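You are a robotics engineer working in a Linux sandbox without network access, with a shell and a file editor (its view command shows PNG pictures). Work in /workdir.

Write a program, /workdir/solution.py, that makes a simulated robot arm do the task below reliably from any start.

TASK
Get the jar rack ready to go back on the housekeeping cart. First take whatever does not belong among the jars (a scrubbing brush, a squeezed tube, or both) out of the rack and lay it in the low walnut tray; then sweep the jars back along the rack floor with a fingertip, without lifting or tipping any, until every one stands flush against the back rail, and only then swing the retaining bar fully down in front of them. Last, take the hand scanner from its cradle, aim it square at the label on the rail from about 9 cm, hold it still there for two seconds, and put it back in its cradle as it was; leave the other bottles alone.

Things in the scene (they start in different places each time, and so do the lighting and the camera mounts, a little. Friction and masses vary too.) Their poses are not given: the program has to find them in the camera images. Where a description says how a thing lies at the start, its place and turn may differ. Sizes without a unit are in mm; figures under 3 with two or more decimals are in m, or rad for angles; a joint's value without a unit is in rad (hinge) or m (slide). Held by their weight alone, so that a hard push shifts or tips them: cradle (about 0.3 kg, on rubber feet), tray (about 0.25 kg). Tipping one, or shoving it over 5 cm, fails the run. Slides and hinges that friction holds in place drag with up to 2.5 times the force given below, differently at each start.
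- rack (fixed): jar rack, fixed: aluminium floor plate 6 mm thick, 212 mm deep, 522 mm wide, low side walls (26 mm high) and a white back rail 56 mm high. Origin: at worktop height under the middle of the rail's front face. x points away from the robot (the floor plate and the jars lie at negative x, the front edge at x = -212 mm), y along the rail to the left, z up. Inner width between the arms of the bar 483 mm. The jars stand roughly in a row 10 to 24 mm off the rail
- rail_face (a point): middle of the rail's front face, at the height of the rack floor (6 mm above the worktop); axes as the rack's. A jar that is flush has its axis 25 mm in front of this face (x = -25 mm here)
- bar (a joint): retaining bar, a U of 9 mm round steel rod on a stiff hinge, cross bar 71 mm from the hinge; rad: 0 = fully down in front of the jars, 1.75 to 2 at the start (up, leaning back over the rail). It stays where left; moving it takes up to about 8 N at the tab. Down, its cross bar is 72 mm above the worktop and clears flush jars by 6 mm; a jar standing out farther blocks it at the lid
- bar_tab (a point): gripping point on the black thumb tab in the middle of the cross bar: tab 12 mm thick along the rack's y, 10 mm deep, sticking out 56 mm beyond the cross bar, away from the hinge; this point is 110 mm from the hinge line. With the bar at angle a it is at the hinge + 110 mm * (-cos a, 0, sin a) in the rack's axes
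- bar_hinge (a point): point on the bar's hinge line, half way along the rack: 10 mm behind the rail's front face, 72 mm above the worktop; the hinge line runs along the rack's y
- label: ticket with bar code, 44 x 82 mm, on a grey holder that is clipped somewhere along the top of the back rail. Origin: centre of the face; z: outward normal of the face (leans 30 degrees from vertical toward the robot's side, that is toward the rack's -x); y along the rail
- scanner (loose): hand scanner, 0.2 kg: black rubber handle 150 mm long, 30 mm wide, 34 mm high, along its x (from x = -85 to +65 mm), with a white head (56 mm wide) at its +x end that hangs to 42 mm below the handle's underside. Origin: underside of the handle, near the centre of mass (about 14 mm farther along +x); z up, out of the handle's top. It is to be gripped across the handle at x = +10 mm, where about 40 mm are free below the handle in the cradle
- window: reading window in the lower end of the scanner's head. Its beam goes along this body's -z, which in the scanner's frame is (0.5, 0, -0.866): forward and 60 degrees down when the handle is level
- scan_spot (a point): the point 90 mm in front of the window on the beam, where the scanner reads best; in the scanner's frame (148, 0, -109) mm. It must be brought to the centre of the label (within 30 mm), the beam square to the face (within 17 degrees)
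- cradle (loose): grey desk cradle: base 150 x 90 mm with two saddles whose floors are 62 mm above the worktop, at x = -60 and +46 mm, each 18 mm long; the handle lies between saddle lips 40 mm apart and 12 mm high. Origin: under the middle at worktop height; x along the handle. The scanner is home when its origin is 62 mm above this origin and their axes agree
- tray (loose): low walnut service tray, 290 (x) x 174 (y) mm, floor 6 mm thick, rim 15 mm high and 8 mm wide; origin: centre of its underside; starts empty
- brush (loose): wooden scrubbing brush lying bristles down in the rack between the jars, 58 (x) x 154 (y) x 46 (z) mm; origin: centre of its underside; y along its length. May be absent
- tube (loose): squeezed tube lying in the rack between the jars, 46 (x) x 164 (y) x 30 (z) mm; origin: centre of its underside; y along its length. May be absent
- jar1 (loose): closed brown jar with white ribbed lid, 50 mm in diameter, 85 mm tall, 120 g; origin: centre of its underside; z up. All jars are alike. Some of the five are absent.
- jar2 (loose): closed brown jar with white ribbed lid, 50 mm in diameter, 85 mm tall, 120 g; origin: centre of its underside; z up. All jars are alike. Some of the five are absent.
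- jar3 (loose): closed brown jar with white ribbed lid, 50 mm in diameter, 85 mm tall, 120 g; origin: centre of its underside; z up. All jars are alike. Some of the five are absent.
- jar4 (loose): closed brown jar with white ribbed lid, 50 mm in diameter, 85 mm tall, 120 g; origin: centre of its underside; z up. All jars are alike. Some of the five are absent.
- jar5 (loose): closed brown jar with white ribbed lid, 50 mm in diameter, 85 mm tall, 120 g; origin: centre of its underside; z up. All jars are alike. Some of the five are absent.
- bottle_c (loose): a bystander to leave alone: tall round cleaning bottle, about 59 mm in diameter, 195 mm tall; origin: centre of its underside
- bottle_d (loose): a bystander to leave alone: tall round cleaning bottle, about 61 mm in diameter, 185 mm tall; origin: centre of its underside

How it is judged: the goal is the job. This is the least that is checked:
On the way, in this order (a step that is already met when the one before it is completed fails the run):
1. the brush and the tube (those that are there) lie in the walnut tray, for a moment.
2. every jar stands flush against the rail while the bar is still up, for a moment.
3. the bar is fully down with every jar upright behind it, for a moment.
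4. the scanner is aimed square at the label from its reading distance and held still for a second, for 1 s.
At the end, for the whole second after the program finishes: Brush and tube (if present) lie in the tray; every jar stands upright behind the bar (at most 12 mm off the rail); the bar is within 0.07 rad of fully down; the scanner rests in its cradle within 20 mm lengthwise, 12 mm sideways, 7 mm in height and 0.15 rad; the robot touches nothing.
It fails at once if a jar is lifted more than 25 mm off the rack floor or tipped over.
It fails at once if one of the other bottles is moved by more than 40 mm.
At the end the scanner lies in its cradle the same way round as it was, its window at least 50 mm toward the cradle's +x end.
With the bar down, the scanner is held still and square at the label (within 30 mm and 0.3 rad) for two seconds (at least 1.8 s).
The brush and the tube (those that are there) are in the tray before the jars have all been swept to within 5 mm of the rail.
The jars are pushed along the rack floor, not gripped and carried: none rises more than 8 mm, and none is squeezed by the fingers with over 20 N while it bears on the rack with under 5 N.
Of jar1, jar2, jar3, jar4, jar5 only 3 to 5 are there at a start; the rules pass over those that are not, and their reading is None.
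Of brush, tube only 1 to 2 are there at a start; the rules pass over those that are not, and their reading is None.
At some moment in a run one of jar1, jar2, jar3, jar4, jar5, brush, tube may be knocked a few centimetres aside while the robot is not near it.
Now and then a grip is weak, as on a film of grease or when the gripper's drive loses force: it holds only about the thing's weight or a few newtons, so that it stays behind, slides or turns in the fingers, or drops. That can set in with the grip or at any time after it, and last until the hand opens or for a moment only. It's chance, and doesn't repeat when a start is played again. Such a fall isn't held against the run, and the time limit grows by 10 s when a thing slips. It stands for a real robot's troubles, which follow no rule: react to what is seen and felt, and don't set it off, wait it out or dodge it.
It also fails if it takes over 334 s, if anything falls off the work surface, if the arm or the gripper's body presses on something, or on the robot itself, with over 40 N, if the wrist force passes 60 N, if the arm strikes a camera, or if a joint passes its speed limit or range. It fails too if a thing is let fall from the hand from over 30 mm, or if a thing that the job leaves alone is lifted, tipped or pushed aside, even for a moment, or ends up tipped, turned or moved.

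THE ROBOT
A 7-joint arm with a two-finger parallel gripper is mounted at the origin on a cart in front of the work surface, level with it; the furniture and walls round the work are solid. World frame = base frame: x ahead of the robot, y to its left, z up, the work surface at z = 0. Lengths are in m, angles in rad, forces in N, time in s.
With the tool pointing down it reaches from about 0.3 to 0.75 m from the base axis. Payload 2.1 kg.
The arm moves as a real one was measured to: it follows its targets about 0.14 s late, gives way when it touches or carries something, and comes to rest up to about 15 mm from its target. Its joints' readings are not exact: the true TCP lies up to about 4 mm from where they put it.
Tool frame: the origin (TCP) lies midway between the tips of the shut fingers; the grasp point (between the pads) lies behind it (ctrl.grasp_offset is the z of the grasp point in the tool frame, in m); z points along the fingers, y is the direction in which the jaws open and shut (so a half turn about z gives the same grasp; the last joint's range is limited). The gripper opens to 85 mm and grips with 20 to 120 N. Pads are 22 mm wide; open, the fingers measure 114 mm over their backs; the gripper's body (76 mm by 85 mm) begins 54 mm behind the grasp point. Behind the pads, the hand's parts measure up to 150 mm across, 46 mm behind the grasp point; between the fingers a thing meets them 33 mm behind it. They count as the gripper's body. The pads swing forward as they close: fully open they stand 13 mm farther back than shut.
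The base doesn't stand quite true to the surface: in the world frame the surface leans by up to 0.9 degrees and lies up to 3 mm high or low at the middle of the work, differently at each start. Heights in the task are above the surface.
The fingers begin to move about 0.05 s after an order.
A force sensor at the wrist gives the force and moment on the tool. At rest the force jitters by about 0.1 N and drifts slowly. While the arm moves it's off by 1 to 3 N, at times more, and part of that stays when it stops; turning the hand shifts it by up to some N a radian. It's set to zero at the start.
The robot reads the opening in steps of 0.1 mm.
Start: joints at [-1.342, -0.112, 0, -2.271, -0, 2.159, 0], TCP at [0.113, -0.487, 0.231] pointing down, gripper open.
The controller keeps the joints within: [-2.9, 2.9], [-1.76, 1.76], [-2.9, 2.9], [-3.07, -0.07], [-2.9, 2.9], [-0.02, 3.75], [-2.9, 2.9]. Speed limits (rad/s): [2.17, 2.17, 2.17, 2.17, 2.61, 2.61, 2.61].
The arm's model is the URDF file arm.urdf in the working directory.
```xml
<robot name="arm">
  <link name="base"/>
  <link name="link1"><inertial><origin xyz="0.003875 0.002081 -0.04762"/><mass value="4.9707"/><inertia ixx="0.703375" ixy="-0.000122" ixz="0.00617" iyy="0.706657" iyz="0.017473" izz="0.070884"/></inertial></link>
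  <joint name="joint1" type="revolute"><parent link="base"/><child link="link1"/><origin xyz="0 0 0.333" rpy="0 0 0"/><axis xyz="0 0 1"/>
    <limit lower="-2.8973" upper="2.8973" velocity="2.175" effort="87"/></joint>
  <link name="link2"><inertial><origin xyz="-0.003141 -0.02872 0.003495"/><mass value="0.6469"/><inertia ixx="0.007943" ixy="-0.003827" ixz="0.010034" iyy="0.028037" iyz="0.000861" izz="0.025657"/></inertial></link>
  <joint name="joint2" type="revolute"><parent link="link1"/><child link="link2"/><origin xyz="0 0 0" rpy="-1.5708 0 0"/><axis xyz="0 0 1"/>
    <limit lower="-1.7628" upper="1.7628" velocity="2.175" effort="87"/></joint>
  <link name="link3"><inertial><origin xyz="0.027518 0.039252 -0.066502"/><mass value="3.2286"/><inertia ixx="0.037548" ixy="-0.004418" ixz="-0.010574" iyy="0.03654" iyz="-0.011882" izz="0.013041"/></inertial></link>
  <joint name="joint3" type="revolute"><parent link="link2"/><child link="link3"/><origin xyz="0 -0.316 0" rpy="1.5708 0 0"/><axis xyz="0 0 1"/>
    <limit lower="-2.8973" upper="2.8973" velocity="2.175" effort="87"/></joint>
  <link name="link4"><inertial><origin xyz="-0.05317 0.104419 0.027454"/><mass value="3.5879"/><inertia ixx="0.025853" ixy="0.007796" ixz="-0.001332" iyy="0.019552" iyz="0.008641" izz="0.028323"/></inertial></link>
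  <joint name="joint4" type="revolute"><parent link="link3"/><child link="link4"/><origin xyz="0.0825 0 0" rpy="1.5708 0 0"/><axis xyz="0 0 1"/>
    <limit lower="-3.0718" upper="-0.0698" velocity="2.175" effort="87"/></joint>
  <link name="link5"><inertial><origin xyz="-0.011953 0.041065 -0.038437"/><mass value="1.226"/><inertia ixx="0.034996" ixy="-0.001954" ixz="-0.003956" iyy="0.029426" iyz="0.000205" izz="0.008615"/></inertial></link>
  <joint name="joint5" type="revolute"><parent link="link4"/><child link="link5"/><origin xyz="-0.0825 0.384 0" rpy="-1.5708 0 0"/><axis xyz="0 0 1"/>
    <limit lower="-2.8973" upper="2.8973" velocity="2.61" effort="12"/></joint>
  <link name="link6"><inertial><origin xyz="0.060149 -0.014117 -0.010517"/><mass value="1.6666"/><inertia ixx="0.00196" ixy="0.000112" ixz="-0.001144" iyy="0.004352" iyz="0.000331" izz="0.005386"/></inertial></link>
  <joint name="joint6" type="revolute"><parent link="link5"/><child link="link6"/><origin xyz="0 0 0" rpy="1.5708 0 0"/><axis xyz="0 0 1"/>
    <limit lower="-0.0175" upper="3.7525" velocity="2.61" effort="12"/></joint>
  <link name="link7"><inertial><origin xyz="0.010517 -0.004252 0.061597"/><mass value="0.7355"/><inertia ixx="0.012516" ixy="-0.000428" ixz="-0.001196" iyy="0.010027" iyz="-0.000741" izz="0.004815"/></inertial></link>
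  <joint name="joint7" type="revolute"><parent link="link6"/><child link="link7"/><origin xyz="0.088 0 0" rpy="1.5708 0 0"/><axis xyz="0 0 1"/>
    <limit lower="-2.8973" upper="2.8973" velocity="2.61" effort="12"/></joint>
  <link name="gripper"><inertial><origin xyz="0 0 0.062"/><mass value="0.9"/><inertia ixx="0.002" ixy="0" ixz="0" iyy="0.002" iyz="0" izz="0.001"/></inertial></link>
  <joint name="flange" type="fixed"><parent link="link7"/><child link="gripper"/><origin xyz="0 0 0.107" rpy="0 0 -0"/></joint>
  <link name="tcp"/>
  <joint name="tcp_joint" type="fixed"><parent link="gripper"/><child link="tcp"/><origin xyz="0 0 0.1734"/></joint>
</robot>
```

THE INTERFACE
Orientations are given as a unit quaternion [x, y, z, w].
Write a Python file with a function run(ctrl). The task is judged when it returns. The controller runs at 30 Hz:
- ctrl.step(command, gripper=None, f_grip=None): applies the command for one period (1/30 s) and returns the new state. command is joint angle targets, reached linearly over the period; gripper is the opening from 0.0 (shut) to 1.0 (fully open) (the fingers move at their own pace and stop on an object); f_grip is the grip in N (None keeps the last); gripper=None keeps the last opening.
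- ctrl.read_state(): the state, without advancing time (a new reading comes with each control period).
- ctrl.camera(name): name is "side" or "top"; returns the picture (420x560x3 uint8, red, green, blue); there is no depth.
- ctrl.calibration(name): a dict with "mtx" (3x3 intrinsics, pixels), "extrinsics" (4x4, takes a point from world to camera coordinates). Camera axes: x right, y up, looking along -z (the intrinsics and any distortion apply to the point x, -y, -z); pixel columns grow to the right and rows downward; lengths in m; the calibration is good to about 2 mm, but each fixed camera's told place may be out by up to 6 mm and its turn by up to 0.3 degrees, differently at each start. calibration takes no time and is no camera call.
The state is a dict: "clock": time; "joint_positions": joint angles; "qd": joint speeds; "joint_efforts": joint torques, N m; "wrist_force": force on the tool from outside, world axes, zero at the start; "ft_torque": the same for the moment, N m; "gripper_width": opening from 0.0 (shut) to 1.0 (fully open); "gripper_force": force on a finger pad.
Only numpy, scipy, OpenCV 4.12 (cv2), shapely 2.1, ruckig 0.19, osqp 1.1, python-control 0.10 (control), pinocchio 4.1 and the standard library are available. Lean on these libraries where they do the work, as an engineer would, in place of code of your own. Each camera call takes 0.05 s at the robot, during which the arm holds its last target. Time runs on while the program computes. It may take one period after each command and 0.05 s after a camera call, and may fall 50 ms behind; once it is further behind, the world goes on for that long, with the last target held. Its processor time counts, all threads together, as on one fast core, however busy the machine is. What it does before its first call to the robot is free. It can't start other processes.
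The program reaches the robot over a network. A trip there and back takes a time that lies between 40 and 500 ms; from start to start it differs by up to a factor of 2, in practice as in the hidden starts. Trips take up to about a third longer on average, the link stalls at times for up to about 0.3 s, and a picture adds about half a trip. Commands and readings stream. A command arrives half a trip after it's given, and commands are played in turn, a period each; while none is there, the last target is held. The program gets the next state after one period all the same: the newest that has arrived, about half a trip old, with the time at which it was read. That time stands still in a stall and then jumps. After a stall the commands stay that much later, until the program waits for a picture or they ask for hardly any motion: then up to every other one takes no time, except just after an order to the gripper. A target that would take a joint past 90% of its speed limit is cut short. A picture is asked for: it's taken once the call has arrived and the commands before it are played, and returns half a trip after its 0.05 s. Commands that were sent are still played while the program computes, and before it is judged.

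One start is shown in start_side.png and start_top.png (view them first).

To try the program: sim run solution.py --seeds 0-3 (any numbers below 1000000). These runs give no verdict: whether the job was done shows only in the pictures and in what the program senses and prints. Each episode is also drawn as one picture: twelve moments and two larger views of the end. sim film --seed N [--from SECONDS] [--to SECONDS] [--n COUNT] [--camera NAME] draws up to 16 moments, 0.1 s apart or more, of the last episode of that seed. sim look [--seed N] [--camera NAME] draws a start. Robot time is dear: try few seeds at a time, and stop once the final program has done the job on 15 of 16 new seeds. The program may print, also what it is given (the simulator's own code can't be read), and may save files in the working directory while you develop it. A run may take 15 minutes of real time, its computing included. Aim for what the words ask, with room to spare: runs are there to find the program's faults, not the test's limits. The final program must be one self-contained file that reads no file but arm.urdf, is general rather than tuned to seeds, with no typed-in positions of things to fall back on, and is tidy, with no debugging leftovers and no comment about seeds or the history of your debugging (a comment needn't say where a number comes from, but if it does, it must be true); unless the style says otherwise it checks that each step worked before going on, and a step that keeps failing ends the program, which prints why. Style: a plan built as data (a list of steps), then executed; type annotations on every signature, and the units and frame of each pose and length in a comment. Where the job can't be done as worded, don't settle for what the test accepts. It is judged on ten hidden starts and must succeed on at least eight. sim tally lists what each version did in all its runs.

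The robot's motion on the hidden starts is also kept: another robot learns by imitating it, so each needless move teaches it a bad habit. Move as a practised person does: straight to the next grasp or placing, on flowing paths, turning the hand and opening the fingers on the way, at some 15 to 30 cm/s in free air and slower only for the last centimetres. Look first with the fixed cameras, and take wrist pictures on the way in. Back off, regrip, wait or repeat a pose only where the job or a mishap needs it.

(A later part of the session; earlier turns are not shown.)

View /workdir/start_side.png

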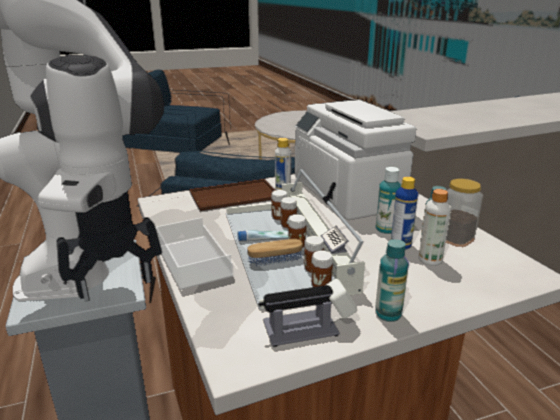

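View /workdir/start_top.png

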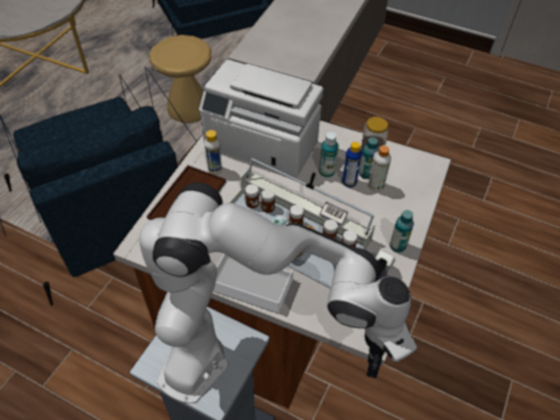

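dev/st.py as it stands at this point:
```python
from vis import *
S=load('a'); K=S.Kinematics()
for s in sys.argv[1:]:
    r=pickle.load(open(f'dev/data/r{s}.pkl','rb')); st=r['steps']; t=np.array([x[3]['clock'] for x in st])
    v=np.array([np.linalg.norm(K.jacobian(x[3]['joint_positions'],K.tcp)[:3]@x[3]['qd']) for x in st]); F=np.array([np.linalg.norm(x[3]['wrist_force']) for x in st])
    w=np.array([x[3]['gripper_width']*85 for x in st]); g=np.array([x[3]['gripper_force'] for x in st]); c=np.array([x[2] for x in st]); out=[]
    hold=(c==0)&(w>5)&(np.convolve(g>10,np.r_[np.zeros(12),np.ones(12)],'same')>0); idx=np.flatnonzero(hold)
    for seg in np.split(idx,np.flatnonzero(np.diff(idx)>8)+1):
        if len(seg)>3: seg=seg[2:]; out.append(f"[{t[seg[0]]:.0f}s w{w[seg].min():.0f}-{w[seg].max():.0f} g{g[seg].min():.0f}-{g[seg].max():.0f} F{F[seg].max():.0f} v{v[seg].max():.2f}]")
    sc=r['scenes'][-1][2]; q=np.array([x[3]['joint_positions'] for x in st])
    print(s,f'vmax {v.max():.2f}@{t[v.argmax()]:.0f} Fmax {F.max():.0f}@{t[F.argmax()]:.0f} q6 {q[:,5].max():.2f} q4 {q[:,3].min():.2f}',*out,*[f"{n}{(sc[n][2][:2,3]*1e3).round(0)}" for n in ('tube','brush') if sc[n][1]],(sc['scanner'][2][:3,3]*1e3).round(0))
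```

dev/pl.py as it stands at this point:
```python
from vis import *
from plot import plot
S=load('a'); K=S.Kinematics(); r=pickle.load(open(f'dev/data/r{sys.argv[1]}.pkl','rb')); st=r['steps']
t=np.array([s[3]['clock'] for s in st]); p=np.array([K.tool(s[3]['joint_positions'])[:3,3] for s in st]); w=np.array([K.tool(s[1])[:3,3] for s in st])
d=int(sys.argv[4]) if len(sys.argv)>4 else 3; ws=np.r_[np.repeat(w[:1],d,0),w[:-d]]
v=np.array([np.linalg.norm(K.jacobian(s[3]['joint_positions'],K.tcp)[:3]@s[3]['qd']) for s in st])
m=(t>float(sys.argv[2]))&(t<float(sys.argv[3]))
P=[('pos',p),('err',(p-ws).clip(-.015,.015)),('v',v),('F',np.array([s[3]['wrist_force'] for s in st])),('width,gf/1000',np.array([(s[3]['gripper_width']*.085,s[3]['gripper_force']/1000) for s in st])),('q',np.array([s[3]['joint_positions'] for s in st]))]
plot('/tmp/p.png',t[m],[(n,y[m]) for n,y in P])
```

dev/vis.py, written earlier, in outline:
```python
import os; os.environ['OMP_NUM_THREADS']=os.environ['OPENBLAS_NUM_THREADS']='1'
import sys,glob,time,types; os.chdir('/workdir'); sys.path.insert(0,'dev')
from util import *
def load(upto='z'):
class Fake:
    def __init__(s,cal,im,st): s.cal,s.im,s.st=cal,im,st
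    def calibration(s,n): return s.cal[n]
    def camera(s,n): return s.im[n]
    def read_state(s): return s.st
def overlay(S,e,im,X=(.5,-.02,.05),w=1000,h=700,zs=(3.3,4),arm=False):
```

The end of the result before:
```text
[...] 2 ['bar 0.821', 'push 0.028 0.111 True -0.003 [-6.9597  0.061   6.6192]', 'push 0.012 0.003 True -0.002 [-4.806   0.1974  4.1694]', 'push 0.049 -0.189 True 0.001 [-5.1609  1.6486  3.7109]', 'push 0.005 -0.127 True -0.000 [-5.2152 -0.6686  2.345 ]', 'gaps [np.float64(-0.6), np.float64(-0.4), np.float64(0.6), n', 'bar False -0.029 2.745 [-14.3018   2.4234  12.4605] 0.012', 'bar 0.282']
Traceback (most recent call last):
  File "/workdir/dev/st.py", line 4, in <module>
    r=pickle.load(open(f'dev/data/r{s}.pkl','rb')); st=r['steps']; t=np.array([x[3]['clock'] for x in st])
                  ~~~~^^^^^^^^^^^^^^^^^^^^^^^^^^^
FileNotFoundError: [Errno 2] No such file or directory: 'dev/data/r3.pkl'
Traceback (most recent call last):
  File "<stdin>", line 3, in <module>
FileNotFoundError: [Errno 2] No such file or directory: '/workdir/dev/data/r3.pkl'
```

```bash
cd /workdir; sim film --seed 3 --from 35 --to 36.1 --n 8 --camera side; sim film --seed 10 --from 14.5 --to 21 --n 16 --camera side; python dev/st.py 4 5;  python - <<'E'
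import pickle,numpy as np
r=pickle.load(open('/workdir/dev/data/r10.pkl','rb')); print('\n'.join(r['text'][4:10]))
for x in r['steps']:
    s=x[3]
    if 14.8<s['clock']<16.2: print(round(s['clock'],2),round(s['gripper_width']*85,1),round(s['gripper_force'],1),s['wrist_force'].round(1))
E
```

```text
picture: /workdir/pics/part_0_3.png
picture: /workdir/pics/part_1_10.png
4 vmax 0.29@12 Fmax 24@33 q6 3.54 q4 -2.78 [6s w34-34 g39-40 F5 v0.28] [14s w52-52 g41-46 F20 v0.28] [31s w12-12 g21-29 F24 v0.19] [37s w29-29 g69-71 F12 v0.28] tube[  2. -39.] brush[-0. 39.] [ 2.  1. 62.]
5 vmax 0.29@38 Fmax 28@33 q6 3.59 q4 -2.81 [5s w34-34 g39-41 F19 v0.29] [13s w51-51 g41-42 F7 v0.28] [30s w12-12 g21-28 F28 v0.18] [37s w29-29 g69-70 F8 v0.29] tube[  3. -41.] brush[ 4. 40.] [ 1.  0. 61.]
 10.0 s: lay the brush in the tray
        laid [ 0.1641  0.4379 -0.0925] [-1.3092 -0.1555  0.4518] 0.003
 16.2 s: failed: it slipped from the fingers
        check tube 0.611 0.000 | check brush 0.921 0.000 | check jar0 0.796 0.000 | check jar1 0.800 0.000 | check jar2 0.529 0.000 | check jar3 0.452 0.000 | bar 0.593
 16.9 s: lay the brush in the tray
        laid [0.0013 0.0008 0.0023] [-1.2104 -0.9579  4.9451] 0.052 | check tube 0.652 0.000 | check brush 0.530 0.000 | jar 0.773 | jar 0.730 | jar 0.800 | jar 0.511 | label 0.744 -0.060
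14.82 52.9 3.5 [ 0.1  1.  -2.2]
14.85 52.5 2.6 [ 0.3  0.2 -1.9]
14.88 51.9 3.3 [ 0.4 -0.5 -1.1]
14.92 50.6 5.3 [-0.4  0.2 -2.6]
14.95 49.2 7.2 [ 0.9  0.2 -1.2]
14.98 47.7 8.0 [ 0.7 -0.6 -0.8]
15.02 45.6 0.7 [ 0.4  0.6 -1.5]
15.05 40.5 0.0 [ 1.7  0.5 -0. ]
15.09 33.9 0.0 [ 2.7 -0.6 -0.3]
15.12 29.9 0.0 [ 2.7 -0.8 -1.8]
15.15 24.7 0.0 [ 1.7 -1.8  0.3]
15.18 20.7 0.0 [ 0.2 -0.7  0.4]
15.22 14.1 0.0 [-1.2 -0.3  0.9]
15.25 8.7 0.0 [-1.4 -0.1  0. ]
15.28 3.3 0.0 [ 0.1 -1.  -0.3]
15.32 0.2 0.0 [-1.1 -1.4  0. ]
15.35 0.0 0.0 [ 0.1 -1.6  1.3]
15.38 0.0 0.0 [ 0.2 -1.   2. ]
15.41 0.0 0.0 [ 0.6 -0.4  3. ]
15.45 0.0 0.0 [-0.9 -1.2  3.2]
15.48 0.0 0.0 [ 0.5 -0.9  1.6]
15.52 0.0 0.0 [-2.4  1.7 -1.7]
15.54 0.0 0.0 [-1.4  5.   0.1]
15.58 0.0 0.0 [1.1 6.7 4.4]
15.62 3.5 0.0 [-0.4  4.2  3.5]
15.65 8.3 0.0 [-0.5  3.5  2.9]
15.69 14.4 0.0 [-3.  -1.3  3.6]
15.72 18.2 0.0 [-1.3 -0.4  0.9]
15.75 23.1 0.0 [-0.5 -2.6  0.7]
15.78 26.9 0.0 [-0.5 -2.3 -0.3]
15.82 33.1 0.0 [ 1.3 -3.1 -1.8]
15.86 39.3 0.0 [ 2.1 -2.4 -1.6]
15.88 43.0 0.0 [ 1.2 -3.2 -1.4]
15.92 47.9 0.0 [ 0.  -3.  -1.1]
15.95 52.9 0.0 [ 0.4 -1.8 -0.7]
15.98 57.8 0.0 [-0.  -1.6 -0.2]
16.02 62.6 0.0 [ 0.6 -1.2 -0. ]
16.05 67.3 0.0 [ 0.8 -0.9  0.1]
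16.08 72.0 0.0 [ 0.6 -1.7  0.3]
16.12 76.5 0.0 [ 0.7 -1.4 -0.3]
16.16 81.3 0.0 [ 1.3 -1.1 -0.1]
16.18 81.9 0.0 [ 0.4 -1.3  0.5]
```

View /workdir/pics/part_0_3.png

View /workdir/pics/part_1_10.png

```bash
cd /workdir; python dev/pl.py 10 13 18
```

View /tmp/p.png

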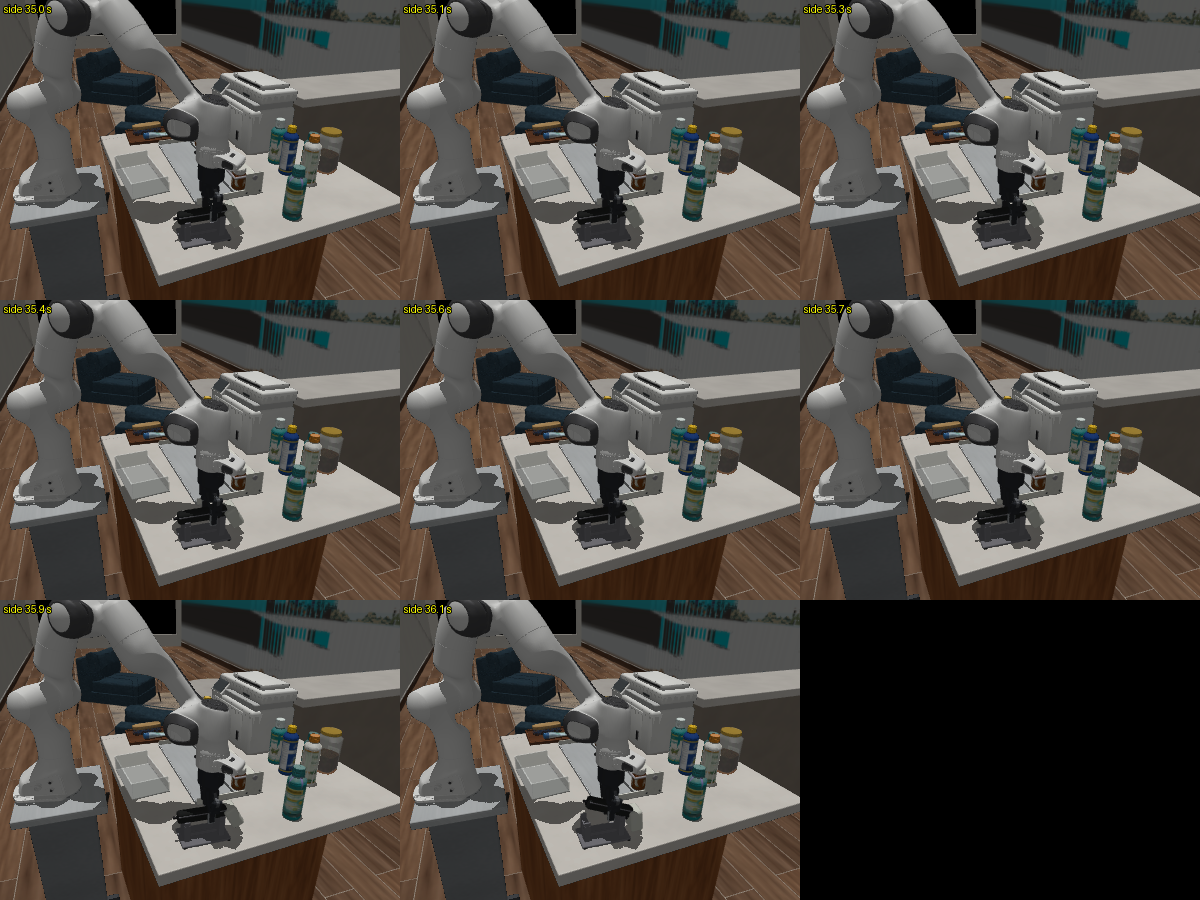

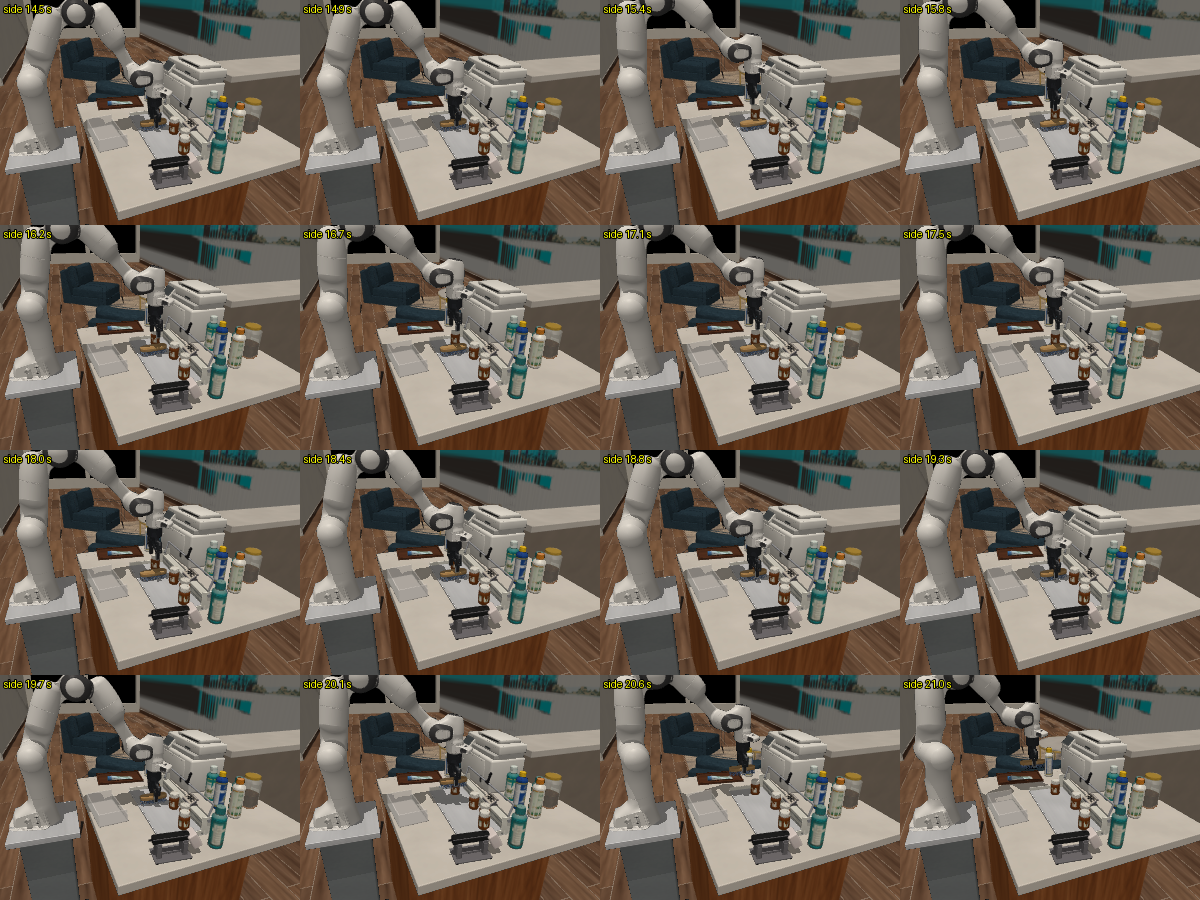

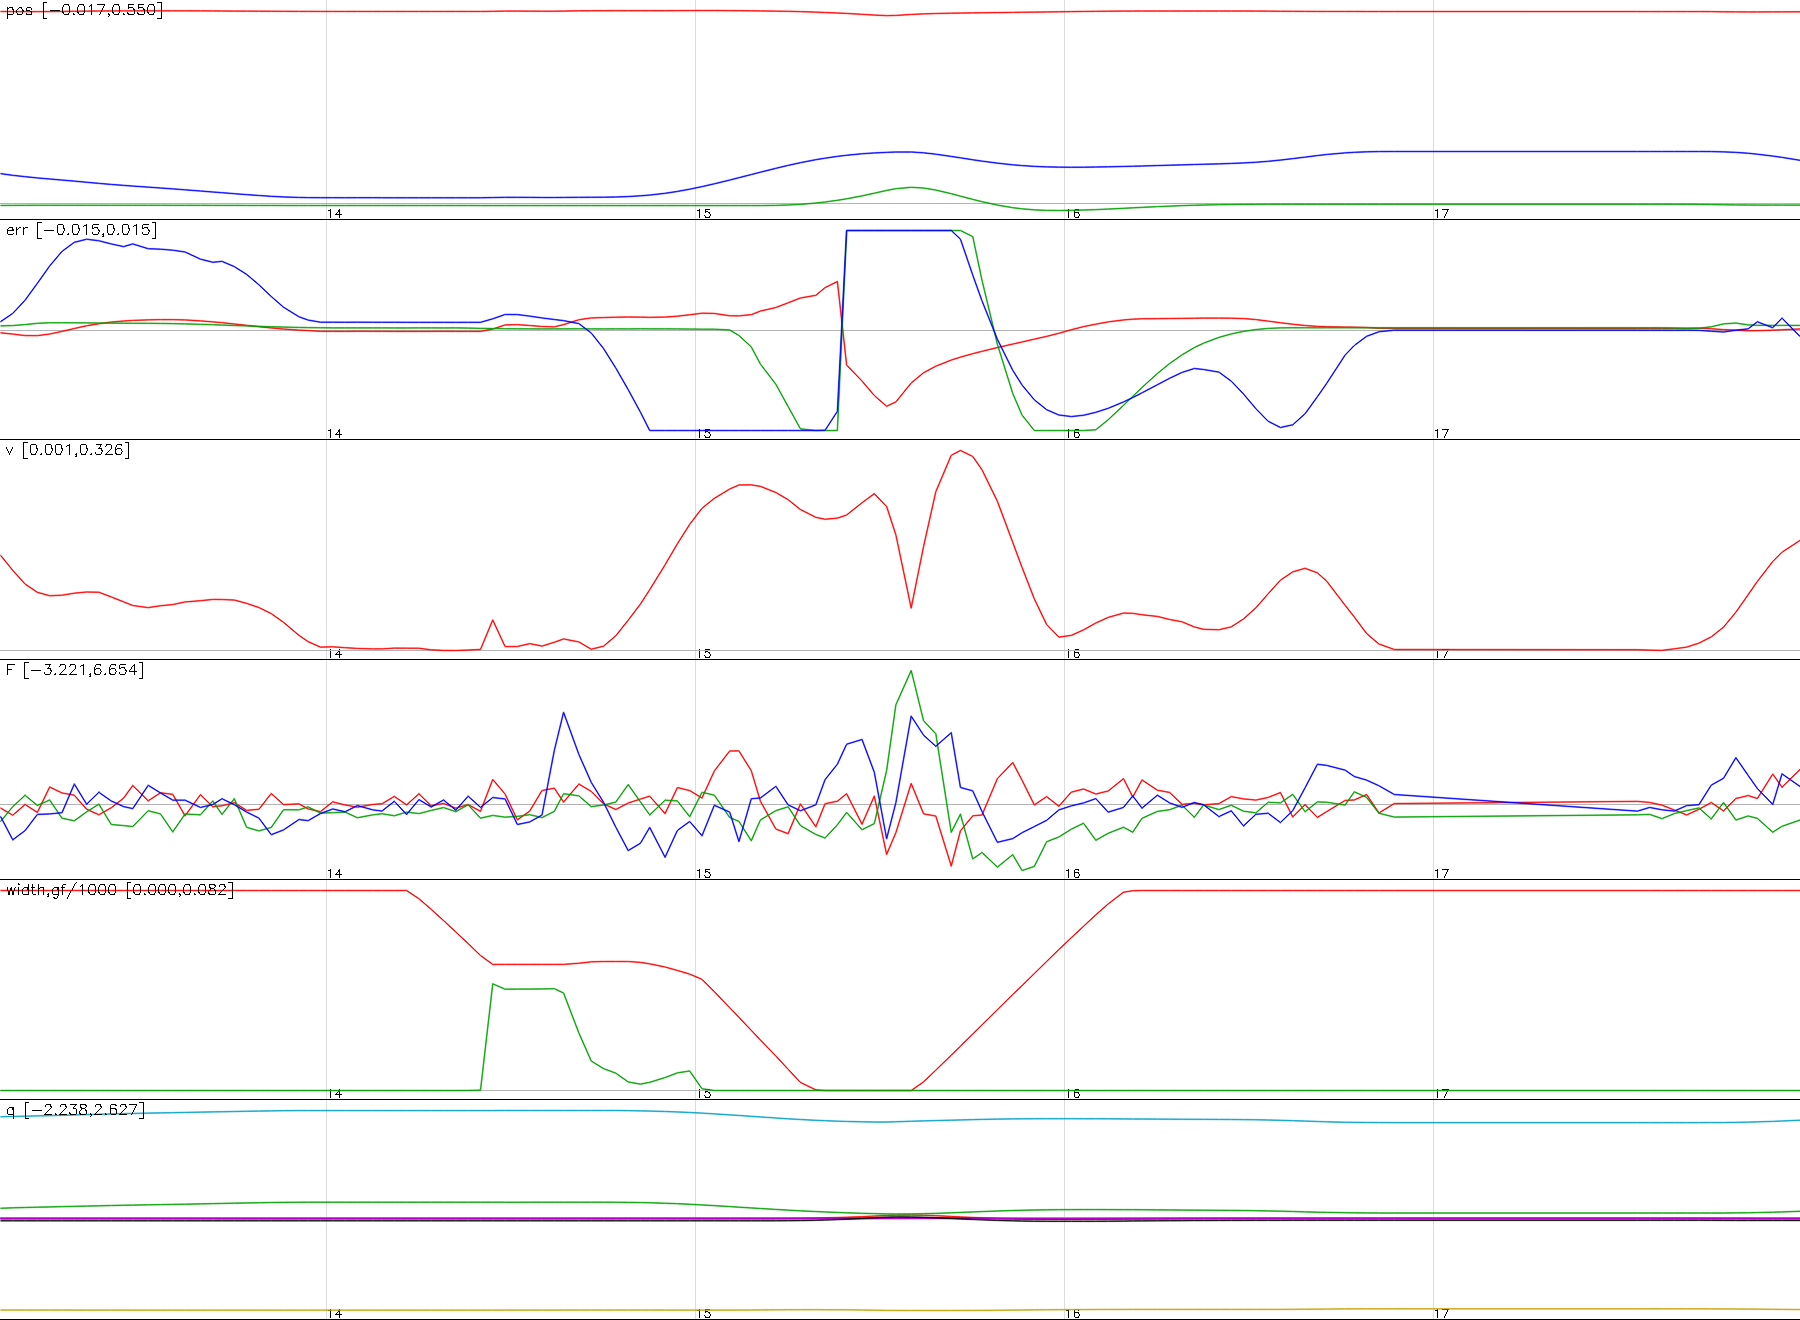

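```bash
cd /workdir/dev; python - <<'E'
from vis import *
for s in (0,10,19,12,23,1,2,4,5):
    r=pickle.load(open(f'dev/data/r{s}.pkl','rb')); st=[x[3] for x in r['steps']]
    g=np.array([x['gripper_force'] for x in st]); v=np.array([abs(x['qd']).max() for x in st]); W=np.array([np.r_[x['wrist_force'],x['ft_torque']] for x in st])
    h=np.flatnonzero(g>60); h=h[h>len(g)-420]; a=h[v[h]<.012]; a=a[(a>h[0]+40)&(a<h[-1]-40)]; b=np.arange(h[0]-9,h[0]-3)
    print(s,len(a),(W[a].mean(0)-W[b].mean(0)).round(3),W[a].std(0).round(3))
E
```

```text
0 73 [-0.145 -0.089 -2.205  0.009  0.016  0.002] [0.122 0.135 0.195 0.012 0.01  0.004]
10 64 [-0.125  0.1   -1.878 -0.008 -0.008 -0.007] [0.137 0.164 0.123 0.013 0.004 0.004]
19 61 [ 0.079 -0.004 -2.209 -0.014  0.007 -0.   ] [0.154 0.195 0.142 0.008 0.007 0.004]
12 57 [ 0.041 -0.073 -1.51  -0.011  0.     0.006] [0.145 0.155 0.141 0.01  0.004 0.004]
23 64 [-0.046 -0.32  -2.03  -0.009  0.007  0.003] [0.179 0.151 0.154 0.013 0.009 0.005]
1 60 [-0.442 -0.192 -1.721  0.011  0.003 -0.007] [0.125 0.122 0.126 0.009 0.008 0.004]
2 62 [-0.356  0.081 -2.133  0.008  0.019 -0.002] [0.149 0.14  0.122 0.007 0.004 0.004]
4 61 [-0.165 -0.089 -1.775  0.015  0.012 -0.   ] [0.106 0.134 0.127 0.012 0.006 0.004]
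5 64 [-0.277 -0.221 -1.826 -0.012  0.043  0.014] [0.148 0.149 0.135 0.011 0.007 0.004]
```

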